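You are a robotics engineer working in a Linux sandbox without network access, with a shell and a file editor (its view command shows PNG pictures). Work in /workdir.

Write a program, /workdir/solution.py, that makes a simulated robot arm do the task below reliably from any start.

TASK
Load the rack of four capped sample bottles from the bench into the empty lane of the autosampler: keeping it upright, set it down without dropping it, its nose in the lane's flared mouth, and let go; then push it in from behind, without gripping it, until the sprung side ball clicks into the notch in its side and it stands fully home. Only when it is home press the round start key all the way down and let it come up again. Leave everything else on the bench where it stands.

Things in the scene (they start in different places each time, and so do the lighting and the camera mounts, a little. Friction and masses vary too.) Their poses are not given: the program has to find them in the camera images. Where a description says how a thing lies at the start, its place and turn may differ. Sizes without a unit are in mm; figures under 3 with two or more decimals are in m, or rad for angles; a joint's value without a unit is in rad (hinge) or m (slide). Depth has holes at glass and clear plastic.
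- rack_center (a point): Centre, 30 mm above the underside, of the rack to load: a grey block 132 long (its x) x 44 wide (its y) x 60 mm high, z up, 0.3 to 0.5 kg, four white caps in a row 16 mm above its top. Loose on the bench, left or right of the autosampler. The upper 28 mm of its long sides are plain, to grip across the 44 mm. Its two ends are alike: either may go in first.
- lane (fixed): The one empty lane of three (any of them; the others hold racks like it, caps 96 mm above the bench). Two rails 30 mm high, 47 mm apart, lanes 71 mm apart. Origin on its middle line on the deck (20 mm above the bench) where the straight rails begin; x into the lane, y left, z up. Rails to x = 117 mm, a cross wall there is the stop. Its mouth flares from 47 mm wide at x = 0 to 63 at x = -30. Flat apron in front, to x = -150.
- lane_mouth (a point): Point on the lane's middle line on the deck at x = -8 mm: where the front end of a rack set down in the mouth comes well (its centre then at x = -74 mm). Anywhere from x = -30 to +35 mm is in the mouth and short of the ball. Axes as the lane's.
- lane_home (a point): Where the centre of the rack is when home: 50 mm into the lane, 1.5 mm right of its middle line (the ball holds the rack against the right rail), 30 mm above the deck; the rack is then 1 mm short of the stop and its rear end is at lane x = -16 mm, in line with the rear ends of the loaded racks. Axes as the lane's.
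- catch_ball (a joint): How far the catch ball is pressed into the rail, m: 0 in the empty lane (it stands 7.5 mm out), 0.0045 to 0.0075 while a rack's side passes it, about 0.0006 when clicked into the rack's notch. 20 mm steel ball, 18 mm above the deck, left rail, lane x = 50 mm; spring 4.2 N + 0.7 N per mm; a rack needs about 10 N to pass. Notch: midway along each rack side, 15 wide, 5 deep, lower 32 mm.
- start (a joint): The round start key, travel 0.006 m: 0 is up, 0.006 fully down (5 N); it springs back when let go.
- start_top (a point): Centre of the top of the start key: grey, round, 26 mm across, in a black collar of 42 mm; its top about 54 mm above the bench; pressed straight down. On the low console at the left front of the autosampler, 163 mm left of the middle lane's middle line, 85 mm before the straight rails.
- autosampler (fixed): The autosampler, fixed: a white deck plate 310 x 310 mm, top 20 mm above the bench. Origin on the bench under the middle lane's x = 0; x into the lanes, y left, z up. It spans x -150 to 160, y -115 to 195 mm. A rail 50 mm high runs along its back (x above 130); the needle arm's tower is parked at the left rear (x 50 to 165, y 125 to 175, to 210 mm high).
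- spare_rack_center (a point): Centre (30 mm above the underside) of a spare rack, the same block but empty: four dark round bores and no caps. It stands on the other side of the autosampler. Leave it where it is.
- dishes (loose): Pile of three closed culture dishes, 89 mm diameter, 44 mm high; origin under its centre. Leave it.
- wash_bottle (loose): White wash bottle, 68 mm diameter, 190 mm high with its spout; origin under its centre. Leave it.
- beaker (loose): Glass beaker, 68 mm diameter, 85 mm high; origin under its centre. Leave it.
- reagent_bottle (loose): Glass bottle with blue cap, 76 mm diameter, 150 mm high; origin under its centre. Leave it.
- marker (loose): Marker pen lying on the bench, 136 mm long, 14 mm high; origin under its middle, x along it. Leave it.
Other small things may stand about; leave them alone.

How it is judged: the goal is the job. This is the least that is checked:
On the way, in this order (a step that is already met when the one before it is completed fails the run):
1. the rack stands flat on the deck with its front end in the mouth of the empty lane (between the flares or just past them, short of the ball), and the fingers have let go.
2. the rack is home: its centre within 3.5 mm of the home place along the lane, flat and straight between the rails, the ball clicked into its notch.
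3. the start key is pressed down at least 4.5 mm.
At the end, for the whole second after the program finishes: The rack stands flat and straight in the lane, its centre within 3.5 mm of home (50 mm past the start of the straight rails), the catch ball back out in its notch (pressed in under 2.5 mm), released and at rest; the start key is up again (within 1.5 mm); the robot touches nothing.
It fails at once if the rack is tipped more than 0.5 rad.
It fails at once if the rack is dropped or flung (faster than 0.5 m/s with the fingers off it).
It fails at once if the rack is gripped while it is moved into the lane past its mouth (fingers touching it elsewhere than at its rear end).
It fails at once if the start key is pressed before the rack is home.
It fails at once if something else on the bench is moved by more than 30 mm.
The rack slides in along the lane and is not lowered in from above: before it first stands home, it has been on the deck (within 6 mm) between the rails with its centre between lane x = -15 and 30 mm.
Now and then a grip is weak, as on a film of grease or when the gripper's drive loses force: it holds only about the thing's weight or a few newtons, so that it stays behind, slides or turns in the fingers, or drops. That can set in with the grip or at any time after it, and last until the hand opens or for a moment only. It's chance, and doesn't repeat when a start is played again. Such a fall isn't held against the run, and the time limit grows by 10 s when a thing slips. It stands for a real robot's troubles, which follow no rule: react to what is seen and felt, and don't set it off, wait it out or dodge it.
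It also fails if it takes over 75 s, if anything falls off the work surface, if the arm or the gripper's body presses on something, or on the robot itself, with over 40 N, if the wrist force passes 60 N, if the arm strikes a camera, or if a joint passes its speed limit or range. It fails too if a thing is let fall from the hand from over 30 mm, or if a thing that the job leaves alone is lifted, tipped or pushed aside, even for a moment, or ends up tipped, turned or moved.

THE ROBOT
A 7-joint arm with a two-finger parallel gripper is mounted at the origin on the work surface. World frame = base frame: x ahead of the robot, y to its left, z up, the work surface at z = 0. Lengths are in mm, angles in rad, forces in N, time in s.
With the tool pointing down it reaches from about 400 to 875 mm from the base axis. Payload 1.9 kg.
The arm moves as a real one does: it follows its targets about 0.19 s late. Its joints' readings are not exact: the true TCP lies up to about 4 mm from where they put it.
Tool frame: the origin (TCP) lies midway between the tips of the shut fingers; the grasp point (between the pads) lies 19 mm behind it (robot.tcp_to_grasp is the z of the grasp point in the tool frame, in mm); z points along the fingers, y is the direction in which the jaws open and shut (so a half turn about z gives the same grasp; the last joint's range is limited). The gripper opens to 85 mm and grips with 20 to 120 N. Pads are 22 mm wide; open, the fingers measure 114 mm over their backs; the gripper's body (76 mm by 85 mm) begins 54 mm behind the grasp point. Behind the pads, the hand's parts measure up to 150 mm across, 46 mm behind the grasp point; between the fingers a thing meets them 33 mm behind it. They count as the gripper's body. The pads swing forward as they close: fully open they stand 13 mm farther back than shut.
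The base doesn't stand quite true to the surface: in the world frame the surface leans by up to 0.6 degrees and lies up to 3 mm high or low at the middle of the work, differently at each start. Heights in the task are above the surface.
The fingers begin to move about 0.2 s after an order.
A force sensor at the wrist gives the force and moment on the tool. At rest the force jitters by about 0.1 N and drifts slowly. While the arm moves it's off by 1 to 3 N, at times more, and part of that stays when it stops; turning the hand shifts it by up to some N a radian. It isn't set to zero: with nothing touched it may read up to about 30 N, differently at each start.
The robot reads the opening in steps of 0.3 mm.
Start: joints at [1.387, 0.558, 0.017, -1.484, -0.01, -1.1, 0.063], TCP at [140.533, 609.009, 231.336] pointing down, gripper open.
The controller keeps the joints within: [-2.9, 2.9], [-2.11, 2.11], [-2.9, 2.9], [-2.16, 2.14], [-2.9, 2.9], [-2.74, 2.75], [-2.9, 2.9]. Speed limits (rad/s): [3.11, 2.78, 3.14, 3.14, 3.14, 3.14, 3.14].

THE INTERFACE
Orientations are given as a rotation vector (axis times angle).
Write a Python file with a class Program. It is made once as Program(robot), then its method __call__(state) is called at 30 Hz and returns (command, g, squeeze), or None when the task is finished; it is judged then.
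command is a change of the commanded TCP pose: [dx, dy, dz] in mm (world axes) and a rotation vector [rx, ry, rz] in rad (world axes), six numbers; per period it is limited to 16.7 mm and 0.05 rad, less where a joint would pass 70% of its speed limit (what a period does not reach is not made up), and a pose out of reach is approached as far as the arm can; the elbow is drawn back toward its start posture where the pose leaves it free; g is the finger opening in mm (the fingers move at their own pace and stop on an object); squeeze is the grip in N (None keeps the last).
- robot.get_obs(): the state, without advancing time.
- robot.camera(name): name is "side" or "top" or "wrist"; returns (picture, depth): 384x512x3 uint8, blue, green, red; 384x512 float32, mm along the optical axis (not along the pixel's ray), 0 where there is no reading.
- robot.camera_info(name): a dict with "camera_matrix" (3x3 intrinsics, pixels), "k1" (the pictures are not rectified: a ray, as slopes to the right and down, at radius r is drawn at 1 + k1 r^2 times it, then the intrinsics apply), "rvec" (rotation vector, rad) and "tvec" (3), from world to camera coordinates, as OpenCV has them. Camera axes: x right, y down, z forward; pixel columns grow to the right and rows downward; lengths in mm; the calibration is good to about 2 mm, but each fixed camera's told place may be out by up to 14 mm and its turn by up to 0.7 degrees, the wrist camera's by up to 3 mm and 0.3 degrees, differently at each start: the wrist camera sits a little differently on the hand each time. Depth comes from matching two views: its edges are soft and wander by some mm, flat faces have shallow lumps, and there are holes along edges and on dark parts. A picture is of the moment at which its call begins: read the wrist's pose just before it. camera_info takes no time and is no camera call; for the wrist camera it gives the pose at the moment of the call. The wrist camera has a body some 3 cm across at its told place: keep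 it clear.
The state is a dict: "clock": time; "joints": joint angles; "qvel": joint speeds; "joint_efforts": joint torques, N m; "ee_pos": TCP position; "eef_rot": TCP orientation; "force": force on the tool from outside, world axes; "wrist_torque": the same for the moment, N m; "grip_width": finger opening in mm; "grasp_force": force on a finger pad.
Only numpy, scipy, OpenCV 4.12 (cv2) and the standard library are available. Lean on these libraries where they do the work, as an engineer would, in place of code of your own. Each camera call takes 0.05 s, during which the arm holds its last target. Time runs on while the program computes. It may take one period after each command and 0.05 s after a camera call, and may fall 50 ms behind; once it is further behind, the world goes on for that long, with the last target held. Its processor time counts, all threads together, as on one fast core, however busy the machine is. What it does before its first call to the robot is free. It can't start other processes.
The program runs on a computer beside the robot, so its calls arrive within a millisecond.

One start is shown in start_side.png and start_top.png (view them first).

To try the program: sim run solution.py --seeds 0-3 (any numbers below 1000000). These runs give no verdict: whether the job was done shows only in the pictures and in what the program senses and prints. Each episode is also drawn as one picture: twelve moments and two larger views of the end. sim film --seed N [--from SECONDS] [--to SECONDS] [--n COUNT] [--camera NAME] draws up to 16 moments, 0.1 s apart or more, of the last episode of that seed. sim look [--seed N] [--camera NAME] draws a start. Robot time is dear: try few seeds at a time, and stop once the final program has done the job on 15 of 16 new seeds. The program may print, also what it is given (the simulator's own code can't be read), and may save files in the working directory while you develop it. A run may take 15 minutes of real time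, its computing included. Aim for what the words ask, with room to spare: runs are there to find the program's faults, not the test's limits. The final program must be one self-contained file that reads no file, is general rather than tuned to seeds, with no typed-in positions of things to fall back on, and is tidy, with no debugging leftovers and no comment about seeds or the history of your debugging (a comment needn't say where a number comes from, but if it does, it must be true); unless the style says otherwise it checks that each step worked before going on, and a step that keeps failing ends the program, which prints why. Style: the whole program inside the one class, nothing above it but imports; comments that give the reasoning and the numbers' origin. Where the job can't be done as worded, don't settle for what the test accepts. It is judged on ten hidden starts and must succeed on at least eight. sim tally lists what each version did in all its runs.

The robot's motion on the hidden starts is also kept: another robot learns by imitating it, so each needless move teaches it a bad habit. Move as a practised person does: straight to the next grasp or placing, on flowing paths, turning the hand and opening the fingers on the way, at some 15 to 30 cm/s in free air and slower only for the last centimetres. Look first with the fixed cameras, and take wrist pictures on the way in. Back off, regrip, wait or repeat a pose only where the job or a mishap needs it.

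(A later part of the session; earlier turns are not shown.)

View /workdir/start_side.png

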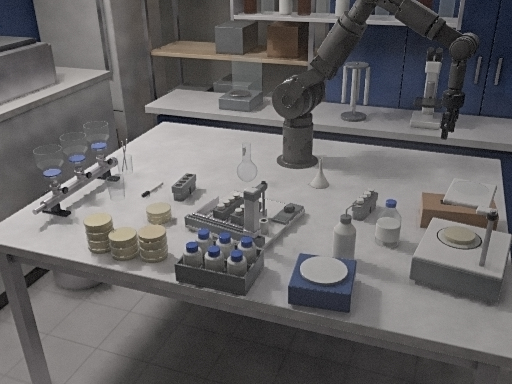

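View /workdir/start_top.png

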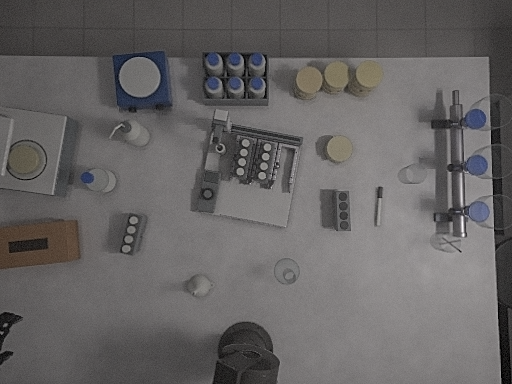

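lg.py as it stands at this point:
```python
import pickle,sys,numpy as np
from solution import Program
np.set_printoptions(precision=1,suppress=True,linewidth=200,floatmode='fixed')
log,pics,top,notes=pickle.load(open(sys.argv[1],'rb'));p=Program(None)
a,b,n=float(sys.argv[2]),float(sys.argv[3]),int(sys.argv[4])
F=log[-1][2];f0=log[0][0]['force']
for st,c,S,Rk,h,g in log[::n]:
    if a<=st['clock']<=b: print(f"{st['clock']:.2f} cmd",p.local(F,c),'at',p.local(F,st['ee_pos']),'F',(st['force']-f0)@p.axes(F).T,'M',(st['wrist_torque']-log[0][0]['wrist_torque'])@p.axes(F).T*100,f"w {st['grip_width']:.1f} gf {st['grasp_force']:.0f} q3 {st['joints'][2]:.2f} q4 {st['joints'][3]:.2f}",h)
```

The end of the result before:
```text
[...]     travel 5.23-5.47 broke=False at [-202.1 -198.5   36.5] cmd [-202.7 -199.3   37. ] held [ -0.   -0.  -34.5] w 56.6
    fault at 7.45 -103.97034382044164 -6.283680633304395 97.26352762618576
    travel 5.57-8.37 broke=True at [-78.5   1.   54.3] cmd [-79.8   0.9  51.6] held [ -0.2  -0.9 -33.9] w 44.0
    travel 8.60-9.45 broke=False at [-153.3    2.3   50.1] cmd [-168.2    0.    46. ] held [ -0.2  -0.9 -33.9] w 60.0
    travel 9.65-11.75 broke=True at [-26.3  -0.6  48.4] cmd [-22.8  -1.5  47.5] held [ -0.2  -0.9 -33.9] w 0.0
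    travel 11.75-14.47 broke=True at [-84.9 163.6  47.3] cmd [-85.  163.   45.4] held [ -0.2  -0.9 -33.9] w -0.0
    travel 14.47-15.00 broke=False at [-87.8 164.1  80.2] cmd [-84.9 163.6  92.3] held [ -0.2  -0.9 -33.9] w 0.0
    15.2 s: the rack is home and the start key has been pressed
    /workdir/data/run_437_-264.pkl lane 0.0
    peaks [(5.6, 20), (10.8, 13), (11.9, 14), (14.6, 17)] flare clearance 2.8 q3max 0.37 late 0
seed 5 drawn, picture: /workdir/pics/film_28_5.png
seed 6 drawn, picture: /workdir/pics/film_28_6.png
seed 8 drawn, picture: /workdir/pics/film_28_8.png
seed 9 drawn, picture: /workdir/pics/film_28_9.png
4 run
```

```bash
cd /workdir; python3 lg.py data/run_441_433.pkl 3.3 5 1| cut -c1-150; echo; python3 lg.py data/run_494_361.pkl 4.3 6.2 2| cut -c1-150; echo; python3 lg.py data/run_471_341.pkl 5.5 8.4 1| cut -c1-150; sim film --seed 6 --from 4.5 --to 6.8 --n 16 --camera wrist
```

```text
3.32 cmd [-197.1  430.7   34.6] at [-197.2  430.8   32.8] F [ 0.7 -1.2  0.7] M [-12.2  -2.9 -13.7] w 44.3 gf 25 q3 -0.14 q4 -1.60 [  0.0  -0.0 -34.5]
3.35 cmd [-197.1  430.7   35.4] at [-197.2  430.7   32.6] F [ 0.1 -0.2  6.3] M [ -4.2   5.0 -12.6] w 44.0 gf 25 q3 -0.14 q4 -1.60 [  0.0  -0.0 -34.5]
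3.38 cmd [-197.1  430.7   37.4] at [-197.2  430.7   32.5] F [0.8 1.3 6.8] M [ 31.2 -10.0 -13.0] w 44.0 gf 25 q3 -0.14 q4 -1.60 [  0.0  -0.0 -34.5]
3.42 cmd [-197.1  430.7   40.1] at [-197.2  430.7   32.5] F [0.7 0.9 3.3] M [ 23.4 -12.6 -13.7] w 44.0 gf 25 q3 -0.13 q4 -1.60 [  0.0  -0.0 -34.5]
3.45 cmd [-197.1  430.7   43.6] at [-197.3  430.6   32.5] F [ 0.5 -0.0 -1.1] M [  8.0  -6.6 -13.8] w 44.0 gf 25 q3 -0.13 q4 -1.60 [  0.0  -0.0 -34.5]
3.48 cmd [-197.1  430.7   47.8] at [-197.5  430.5   32.6] F [-0.3 -0.3 -3.6] M [ -2.2   0.8 -11.5] w 44.0 gf 25 q3 -0.13 q4 -1.60 [  0.0  -0.0 -34.5]
3.52 cmd [-197.1  430.7   52.1] at [-197.5  430.5   33.2] F [-0.0 -0.3 -2.7] M [ -8.7   4.5 -11.8] w 44.0 gf 25 q3 -0.13 q4 -1.60 [  0.0  -0.0 -34.5]
3.55 cmd [-197.1  430.7   56.4] at [-197.2  430.7   34.4] F [ 0.7 -1.2 -2.1] M [-13.6  -0.7 -12.5] w 44.0 gf 25 q3 -0.13 q4 -1.60 [  0.0  -0.0 -34.5]
3.58 cmd [-197.1  430.7   60.8] at [-197.1  430.8   36.4] F [ 0.6 -0.0 -3.7] M [ -0.3  -5.5 -12.4] w 44.0 gf 25 q3 -0.13 q4 -1.60 [  0.0  -0.0 -34.5]
3.62 cmd [-197.1  430.7   65.1] at [-197.3  430.4   39.0] F [-0.4  0.2 -4.2] M [ -0.0  -4.1 -13.4] w 44.0 gf 25 q3 -0.13 q4 -1.60 [  0.0  -0.0 -34.5]
3.65 cmd [-197.1  430.7   64.7] at [-197.7  430.0   42.2] F [ 0.1  1.0 -4.7] M [ -2.6  -2.8 -14.6] w 44.0 gf 25 q3 -0.13 q4 -1.60 [  0.4  -0.9 -48.6]
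3.78 cmd [-197.1  430.7   63.5] at [-198.6  428.8   57.6] F [ 0.8  0.2 -0.2] M [  3.2   0.7 -11.5] w 44.0 gf 25 q3 -0.12 q4 -1.60 [  0.4  -0.9 -48.6]
3.82 cmd [-197.1  430.7   61.6] at [-198.6  428.7   60.6] F [ 0.5 -0.4 -0.0] M [ -5.7  -1.4 -13.1] w 44.0 gf 25 q3 -0.12 q4 -1.60 [  0.4  -0.9 -48.6]
3.85 cmd [-197.1  430.7   58.9] at [-198.6  428.6   62.7] F [ 0.4 -0.9  0.1] M [ -5.2   1.0 -12.4] w 44.0 gf 25 q3 -0.12 q4 -1.60 [  0.4  -0.9 -48.6]
3.88 cmd [-197.1  430.7   55.7] at [-198.6  428.5   63.9] F [ 0.6 -0.2  0.6] M [ -6.9   0.1 -13.4] w 44.0 gf 25 q3 -0.12 q4 -1.60 [  0.4  -0.9 -48.6]
3.92 cmd [-197.1  430.7   53.1] at [-198.5  428.5   64.2] F [ 0.4 -0.3  0.6] M [ -6.4  -1.4 -12.7] w 44.0 gf 25 q3 -0.12 q4 -1.60 [  0.4  -0.9 -48.6]
3.95 cmd [-197.1  430.7   51.3] at [-198.6  428.6   64.0] F [-0.1 -0.4 -0.3] M [ -8.1   0.2 -13.1] w 44.0 gf 25 q3 -0.12 q4 -1.60 [  0.4  -0.9 -48.6]
3.98 cmd [-197.1  430.7   50.2] at [-198.6  428.8   64.0] F [ 0.6 -0.1  0.9] M [ -5.2  -0.7 -11.9] w 44.0 gf 25 q3 -0.12 q4 -1.60 [  0.4  -0.9 -48.6]
4.02 cmd [-197.1  430.7   49.6] at [-198.7  428.9   63.4] F [ 0.4 -0.5  0.5] M [ -9.7   1.9 -13.0] w 44.0 gf 25 q3 -0.12 q4 -1.60 [  0.4  -0.9 -48.6]
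4.05 cmd [-197.1  430.7   49.2] at [-198.4  429.6   62.3] F [ 0.9 -0.6  1.3] M [ -7.6  -1.3 -14.2] w 44.0 gf 25 q3 -0.12 q4 -1.60 [  0.4  -0.9 -48.6]
4.08 cmd [-197.1  430.7   48.9] at [-197.8  430.3   60.7] F [1.1 0.0 0.6] M [ -7.0  -1.1 -13.2] w 44.0 gf 25 q3 -0.12 q4 -1.60 [  0.4  -0.9 -48.6]
4.12 cmd [-197.1  430.7   48.7] at [-197.4  430.9   58.8] F [0.1 0.4 0.4] M [ -5.6  -3.1 -12.8] w 44.0 gf 25 q3 -0.11 q4 -1.60 [  0.4  -0.9 -48.6]
4.15 cmd [-197.1  430.8   57.3] at [-197.1  430.8   57.3] F [-7.1 -4.0 44.2] M [-176.6  125.3  -30.8] w 44.0 gf 25 q3 -0.11 q4 -1.60 [  0.4  -0.9 -48.
4.18 cmd [-197.1  430.8   57.3] at [-196.9  430.5   56.6] F [-14.5  -6.1  77.1] M [-286.9  266.6  -47.7] w 44.0 gf 39 q3 -0.11 q4 -1.60 [  0.4  -0.9 -

4.30 cmd [-104.5  367.9  103.3] at [-103.6  400.8   97.5] F [-0.7  0.4 -2.2] M [ -5.1   6.8 -24.1] w 43.6 gf 25 q3 -0.12 q4 -1.60 [  0.4  -1.0 -33.9]
4.37 cmd [-104.5  353.3  103.3] at [-101.0  397.4  103.0] F [ 1.9  3.4 -1.7] M [ 21.6 -12.2 -24.4] w 43.6 gf 25 q3 -0.12 q4 -1.60 [  0.4  -1.0 -33.9]
4.43 cmd [-104.6  338.7  103.3] at [-102.5  386.7  104.7] F [-0.3  1.6 -2.3] M [  2.7   7.2 -23.9] w 43.6 gf 25 q3 -0.12 q4 -1.62 [  0.4  -1.0 -33.9]
4.50 cmd [-104.6  315.4  103.2] at [-104.1  373.3  104.5] F [-0.2 -1.1 -3.4] M [ -2.4   4.2 -25.2] w 43.6 gf 25 q3 -0.12 q4 -1.65 [  0.3  -1.1 -33.9]
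4.62 cmd [-104.6  298.6  103.2] at [-104.6  350.4  104.9] F [-0.1 -0.1 -2.8] M [ -2.0   4.7 -25.2] w 43.6 gf 25 q3 -0.12 q4 -1.68 [  0.3  -1.1 -33.9]
4.68 cmd [-104.7  284.0  103.2] at [-104.0  337.4  105.0] F [-0.9  0.5 -2.4] M [  8.9   2.2 -27.2] w 43.6 gf 25 q3 -0.12 q4 -1.70 [  0.3  -1.1 -33.9]
4.75 cmd [-104.7  269.4  103.2] at [-103.8  321.5  104.8] F [ 0.3 -0.5 -2.6] M [ -2.8   5.0 -26.1] w 43.6 gf 25 q3 -0.12 q4 -1.73 [  0.3  -1.1 -33.9]
4.82 cmd [-104.7  262.1  102.3] at [-103.5  305.2  104.9] F [ 0.8 -0.1 -2.7] M [ -3.3   3.7 -27.3] w 44.0 gf 25 q3 -0.13 q4 -1.75 [  0.6  -1.0 -39.0]
4.98 cmd [-104.7  262.1   99.6] at [-102.8  271.9  105.7] F [ 0.4 -1.6 -0.6] M [-11.3   4.7 -25.9] w 44.0 gf 25 q3 -0.13 q4 -1.79 [  0.6  -1.0 -39.0]
5.05 cmd [-104.7  262.1   93.7] at [-102.9  266.4  105.5] F [-0.0 -1.1  0.7] M [ -7.0   2.7 -26.1] w 44.0 gf 25 q3 -0.13 q4 -1.80 [  0.6  -1.0 -39.0]
5.12 cmd [-104.7  262.1   87.0] at [-102.9  264.3  104.3] F [ 0.6 -0.7 -0.1] M [ -4.4   3.4 -25.3] w 44.0 gf 25 q3 -0.13 q4 -1.80 [  0.6  -1.0 -39.0]
5.18 cmd [-104.7  262.1   80.3] at [-102.4  263.3  102.8] F [-0.3 -0.8  0.3] M [ -1.9   2.5 -25.6] w 44.0 gf 25 q3 -0.13 q4 -1.81 [  0.6  -1.0 -39.0]
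5.25 cmd [-104.7  262.1   73.7] at [-102.0  262.2   98.8] F [-0.3 -0.2  0.1] M [ -1.8   4.3 -24.0] w 44.0 gf 25 q3 -0.13 q4 -1.81 [  0.6  -1.0 -39.0]
5.32 cmd [-104.7  262.1   67.0] at [-102.0  260.7   92.4] F [ 0.7 -0.7  0.1] M [ -7.0   2.9 -25.7] w 44.0 gf 25 q3 -0.13 q4 -1.82 [  0.6  -1.0 -39.0]
5.38 cmd [-104.7  262.1   60.3] at [-102.7  260.5   84.7] F [ 1.1 -0.5 -0.3] M [ -2.8   3.5 -25.1] w 35.8 gf 0 q3 -0.13 q4 -1.82 [  0.6  -1.0 -39.0]
5.45 cmd [-104.7  262.1   53.7] at [-103.6  261.1   76.7] F [ 0.8 -0.4  0.2] M [ -3.1   4.6 -25.4] w 25.6 gf 0 q3 -0.12 q4 -1.83 [  0.6  -1.0 -39.0]
5.52 cmd [-104.7  262.1   47.2] at [-104.2  261.6   69.3] F [ 0.4 -0.1  1.2] M [ -1.4   2.0 -25.2] w 15.7 gf 0 q3 -0.12 q4 -1.83 [  0.6  -1.0 -39.0]
5.58 cmd [-104.7  262.1   44.7] at [-104.4  261.9   62.4] F [ 0.7 -0.9  1.0] M [ -3.0   2.9 -24.5] w 5.8 gf 0 q3 -0.12 q4 -1.83 [  0.6  -1.0 -39.0]
5.65 cmd [-104.7  262.1   44.7] at [-104.5  261.9   55.8] F [0.2 0.3 0.4] M [ -3.7   3.9 -26.1] w 0.0 gf 0 q3 -0.11 q4 -1.84 [  0.6  -1.0 -39.0]
5.72 cmd [-104.7  262.1   44.7] at [-104.8  261.8   50.3] F [-0.1 -0.1  0.3] M [ -1.9   4.0 -25.1] w 0.0 gf 0 q3 -0.11 q4 -1.84 [  0.6  -1.0 -39.0]
5.78 cmd [-104.7  262.1   44.7] at [-105.2  261.8   47.0] F [-0.8 -0.5 -0.1] M [ -1.6   2.1 -25.6] w 0.0 gf 0 q3 -0.11 q4 -1.84 [  0.6  -1.0 -39.0]
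5.85 cmd [-104.7  262.1   44.7] at [-105.1  262.0   45.9] F [-0.2 -0.6 -0.0] M [ -1.7   3.0 -24.0] w 8.5 gf 0 q3 -0.11 q4 -1.84 [  0.6  -1.0 -39.0]
5.92 cmd [-104.7  262.1   44.7] at [-104.9  262.3   45.7] F [ 0.2 -0.4  0.2] M [ -1.7   2.2 -24.6] w 18.4 gf 0 q3 -0.10 q4 -1.84 [  0.6  -1.0 -39.0]
5.98 cmd [-104.7  262.1   44.7] at [-104.9  262.8   45.5] F [-0.2  2.3  1.9] M [ 36.1   7.7 -23.9] w 28.3 gf 1 q3 -0.10 q4 -1.84 [  0.6  -1.0 -39.0]
6.05 cmd [-104.7  262.1   44.7] at [-104.8  263.4   45.3] F [0.0 1.4 1.8] M [ 26.0   4.4 -26.9] w 38.2 gf 1 q3 -0.10 q4 -1.84 [  0.6  -1.0 -39.0]
6.12 cmd [-104.7  262.1   46.0] at [-104.8  263.5   45.2] F [-0.1 -0.3  0.4] M [ -2.1   2.6 -26.0] w 48.1 gf 0 q3 -0.10 q4 -1.84 [  0.6  -1.0 -39.0]

5.50 cmd [-105.1   56.6  103.0] at [-103.1  105.1  105.7] F [-0.3 -0.3 -4.7] M [-0.1 -0.3  0.1] w 43.6 gf 25 q3 -0.18 q4 -2.00 [  0.2   1.2 -34.0]
5.53 cmd [-105.1   49.2  102.9] at [-103.2   98.8  105.7] F [-0.7  0.7 -5.8] M [18.5  1.8  0.1] w 43.6 gf 25 q3 -0.18 q4 -2.00 [  0.2   1.2 -34.0]
5.57 cmd [-105.1   41.9  102.9] at [-103.1   91.7  105.7] F [-0.7  1.8 -4.2] M [18.9 -0.6  0.1] w 43.6 gf 25 q3 -0.18 q4 -2.00 [  0.2   1.2 -34.0]
5.60 cmd [-105.1   34.6  102.9] at [-103.2   84.0  105.7] F [ 0.2  0.1 -3.6] M [11.4 -0.9  1.5] w 43.6 gf 25 q3 -0.18 q4 -2.00 [  0.2   1.2 -34.0]
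5.63 cmd [-105.1   27.2  102.8] at [-103.2   76.0  105.7] F [-0.4  0.2 -3.2] M [8.5 0.2 0.5] w 43.6 gf 25 q3 -0.18 q4 -2.00 [  0.2   1.2 -34.0]
5.67 cmd [-105.1   19.9  102.8] at [-103.3   67.8  105.6] F [-1.7 -0.3 -6.1] M [ 8.0  0.4 -0.9] w 43.6 gf 25 q3 -0.18 q4 -2.01 [  0.2   1.2 -34.0]
5.70 cmd [-105.0    3.9  102.7] at [-103.4   59.7  105.6] F [-0.4  0.3 -5.8] M [ 7.7 -0.8  1.0] w 43.6 gf 25 q3 -0.18 q4 -2.01 [  0.2   1.2 -33.9]
5.78 cmd [-104.9   -6.2  102.6] at [-104.0   40.1  105.6] F [ 0.8  0.0 -4.7] M [-5.1 -0.3  0.6] w 43.6 gf 25 q3 -0.18 q4 -2.01 [  0.2   1.2 -33.9]
5.82 cmd [-104.8  -13.8  102.5] at [-104.4   33.3  105.6] F [ 1.2  1.0 -4.3] M [ 1.1 -2.4 -0.0] w 43.6 gf 25 q3 -0.18 q4 -2.01 [  0.2   1.2 -33.9]
5.85 cmd [-104.7  -21.2  102.5] at [-104.9   26.8  105.6] F [ 0.2  0.9 -3.5] M [11.8 -1.3  0.4] w 43.6 gf 25 q3 -0.18 q4 -2.01 [  0.2   1.2 -33.9]
5.88 cmd [-104.6  -28.6  102.4] at [-105.4   19.9  105.5] F [-0.3  2.1 -4.9] M [18.0 -1.1  1.6] w 43.6 gf 25 q3 -0.18 q4 -2.01 [  0.2   1.2 -33.9]
5.92 cmd [-104.5  -35.9  102.4] at [-106.1   12.6  105.4] F [ 0.0  0.6 -3.5] M [13.6 -2.4  1.3] w 43.6 gf 25 q3 -0.18 q4 -2.01 [  0.2   1.2 -33.9]
5.95 cmd [-104.4  -42.7  102.4] at [-107.0    4.9  105.3] F [ 0.9  0.7 -4.5] M [ 8.8 -2.5 -0.1] w 43.6 gf 25 q3 -0.18 q4 -2.01 [  0.2   1.2 -33.9]
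5.98 cmd [-104.4  -49.0  102.3] at [-107.9   -2.8  105.2] F [ 1.0 -0.7 -5.6] M [ 6.9 -0.2 -0.1] w 43.6 gf 25 q3 -0.18 q4 -2.01 [  0.2   1.2 -33.9]
6.02 cmd [-104.4  -49.0  102.3] at [-108.5  -10.6  105.2] F [ 0.2 -0.1 -4.4] M [5.4 4.3 0.4] w 44.0 gf 25 q3 -0.18 q4 -2.01 [  0.5   1.1 -40.1]
6.15 cmd [-104.4  -49.0  102.3] at [-108.1  -38.5  105.9] F [ 0.6 -0.9 -0.2] M [-1.7 -2.2 -0.4] w 44.0 gf 25 q3 -0.17 q4 -1.99 [  0.5   1.1 -40.1]
6.18 cmd [-105.0  -49.0  102.3] at [-108.1  -42.8  105.9] F [-0.1  0.1  0.3] M [-2.4  1.2  0.9] w 44.0 gf 25 q3 -0.17 q4 -1.99 [  0.5   1.1 -40.1]
6.22 cmd [-105.8  -49.0  102.3] at [-108.1  -45.9  105.8] F [-0.8  0.1  0.1] M [ 0.7 -0.1 -0.1] w 44.0 gf 25 q3 -0.17 q4 -1.99 [  0.5   1.1 -40.1]
6.25 cmd [-106.4  -49.0  101.8] at [-107.8  -47.6  105.6] F [-0.6 -0.3  0.2] M [-0.2  1.8 -0.5] w 44.0 gf 25 q3 -0.17 q4 -1.99 [  0.5   1.1 -40.1]
6.28 cmd [-106.5  -49.0  100.5] at [-107.2  -48.4  105.3] F [-0.3  0.2 -0.2] M [ 4.4 -0.3  0.1] w 44.0 gf 25 q3 -0.17 q4 -1.99 [  0.5   1.1 -40.1]
6.32 cmd [-106.5  -49.0   98.6] at [-106.8  -48.7  104.9] F [ 0.6  1.0 -0.1] M [ 8.7 -1.4  1.2] w 44.0 gf 25 q3 -0.17 q4 -1.98 [  0.5   1.1 -40.1]
6.35 cmd [-106.5  -49.0   95.8] at [-106.6  -48.6  104.6] F [ 0.6  1.2 -0.0] M [ 6.9 -1.5 -0.1] w 44.0 gf 25 q3 -0.17 q4 -1.98 [  0.5   1.1 -40.1]
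6.38 cmd [-106.5  -49.0   92.5] at [-106.7  -48.5  104.1] F [-0.1  0.9  0.0] M [6.6 0.9 1.2] w 44.0 gf 25 q3 -0.17 q4 -1.98 [  0.5   1.1 -40.1]
6.42 cmd [-106.5  -49.0   89.2] at [-106.8  -48.3  103.6] F [-0.0  0.5  0.3] M [ 8.1 -0.3  0.9] w 44.0 gf 25 q3 -0.17 q4 -1.98 [  0.5   1.1 -40.1]
6.45 cmd [-106.5  -49.0   85.8] at [-107.0  -48.1  102.9] F [-0.3  0.9  0.6] M [9.1 1.5 0.9] w 44.0 gf 25 q3 -0.17 q4 -1.98 [  0.5   1.1 -40.1]
6.48 cmd [-106.5  -49.0   82.5] at [-106.6  -48.1  101.8] F [-0.4  0.2  0.8] M [8.3 4.2 1.3] w 44.0 gf 25 q3 -0.16 q4 -1.98 [  0.5   1.1 -40.1]
6.52 cmd [-106.5  -49.0   79.2] at [-105.4  -48.4  100.3] F [0.0 0.1 0.7] M [ 7.8 -1.8 -0.7] w 44.0 gf 25 q3 -0.16 q4 -1.98 [  0.5   1.1 -40.1]
6.55 cmd [-106.5  -49.0   75.8] at [-104.1  -48.9   98.3] F [0.4 0.3 0.0] M [ 8.0  0.3 -0.2] w 40.6 gf 25 q3 -0.16 q4 -1.98 [  0.5   1.1 -40.1]
6.58 cmd [-106.5  -49.0   72.5] at [-102.8  -49.3   95.9] F [ 0.5  0.9 -0.0] M [ 8.0  0.4 -0.3] w 35.8 gf 0 q3 -0.16 q4 -1.98 [  0.5   1.1 -40.1]
6.62 cmd [-103.3  -50.3   88.1] at [-102.1  -50.8   94.3] F [-18.9 -14.6 133.1] M [-550.6  378.1  -37.3] w 31.0 gf 0 q3 -0.16 q4 -1.98 [  0.5   1.1 -4
picture: /workdir/pics/part_0_6.png
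```

View /workdir/pics/part_0_6.png

View /workdir/pics/film_28_6.png

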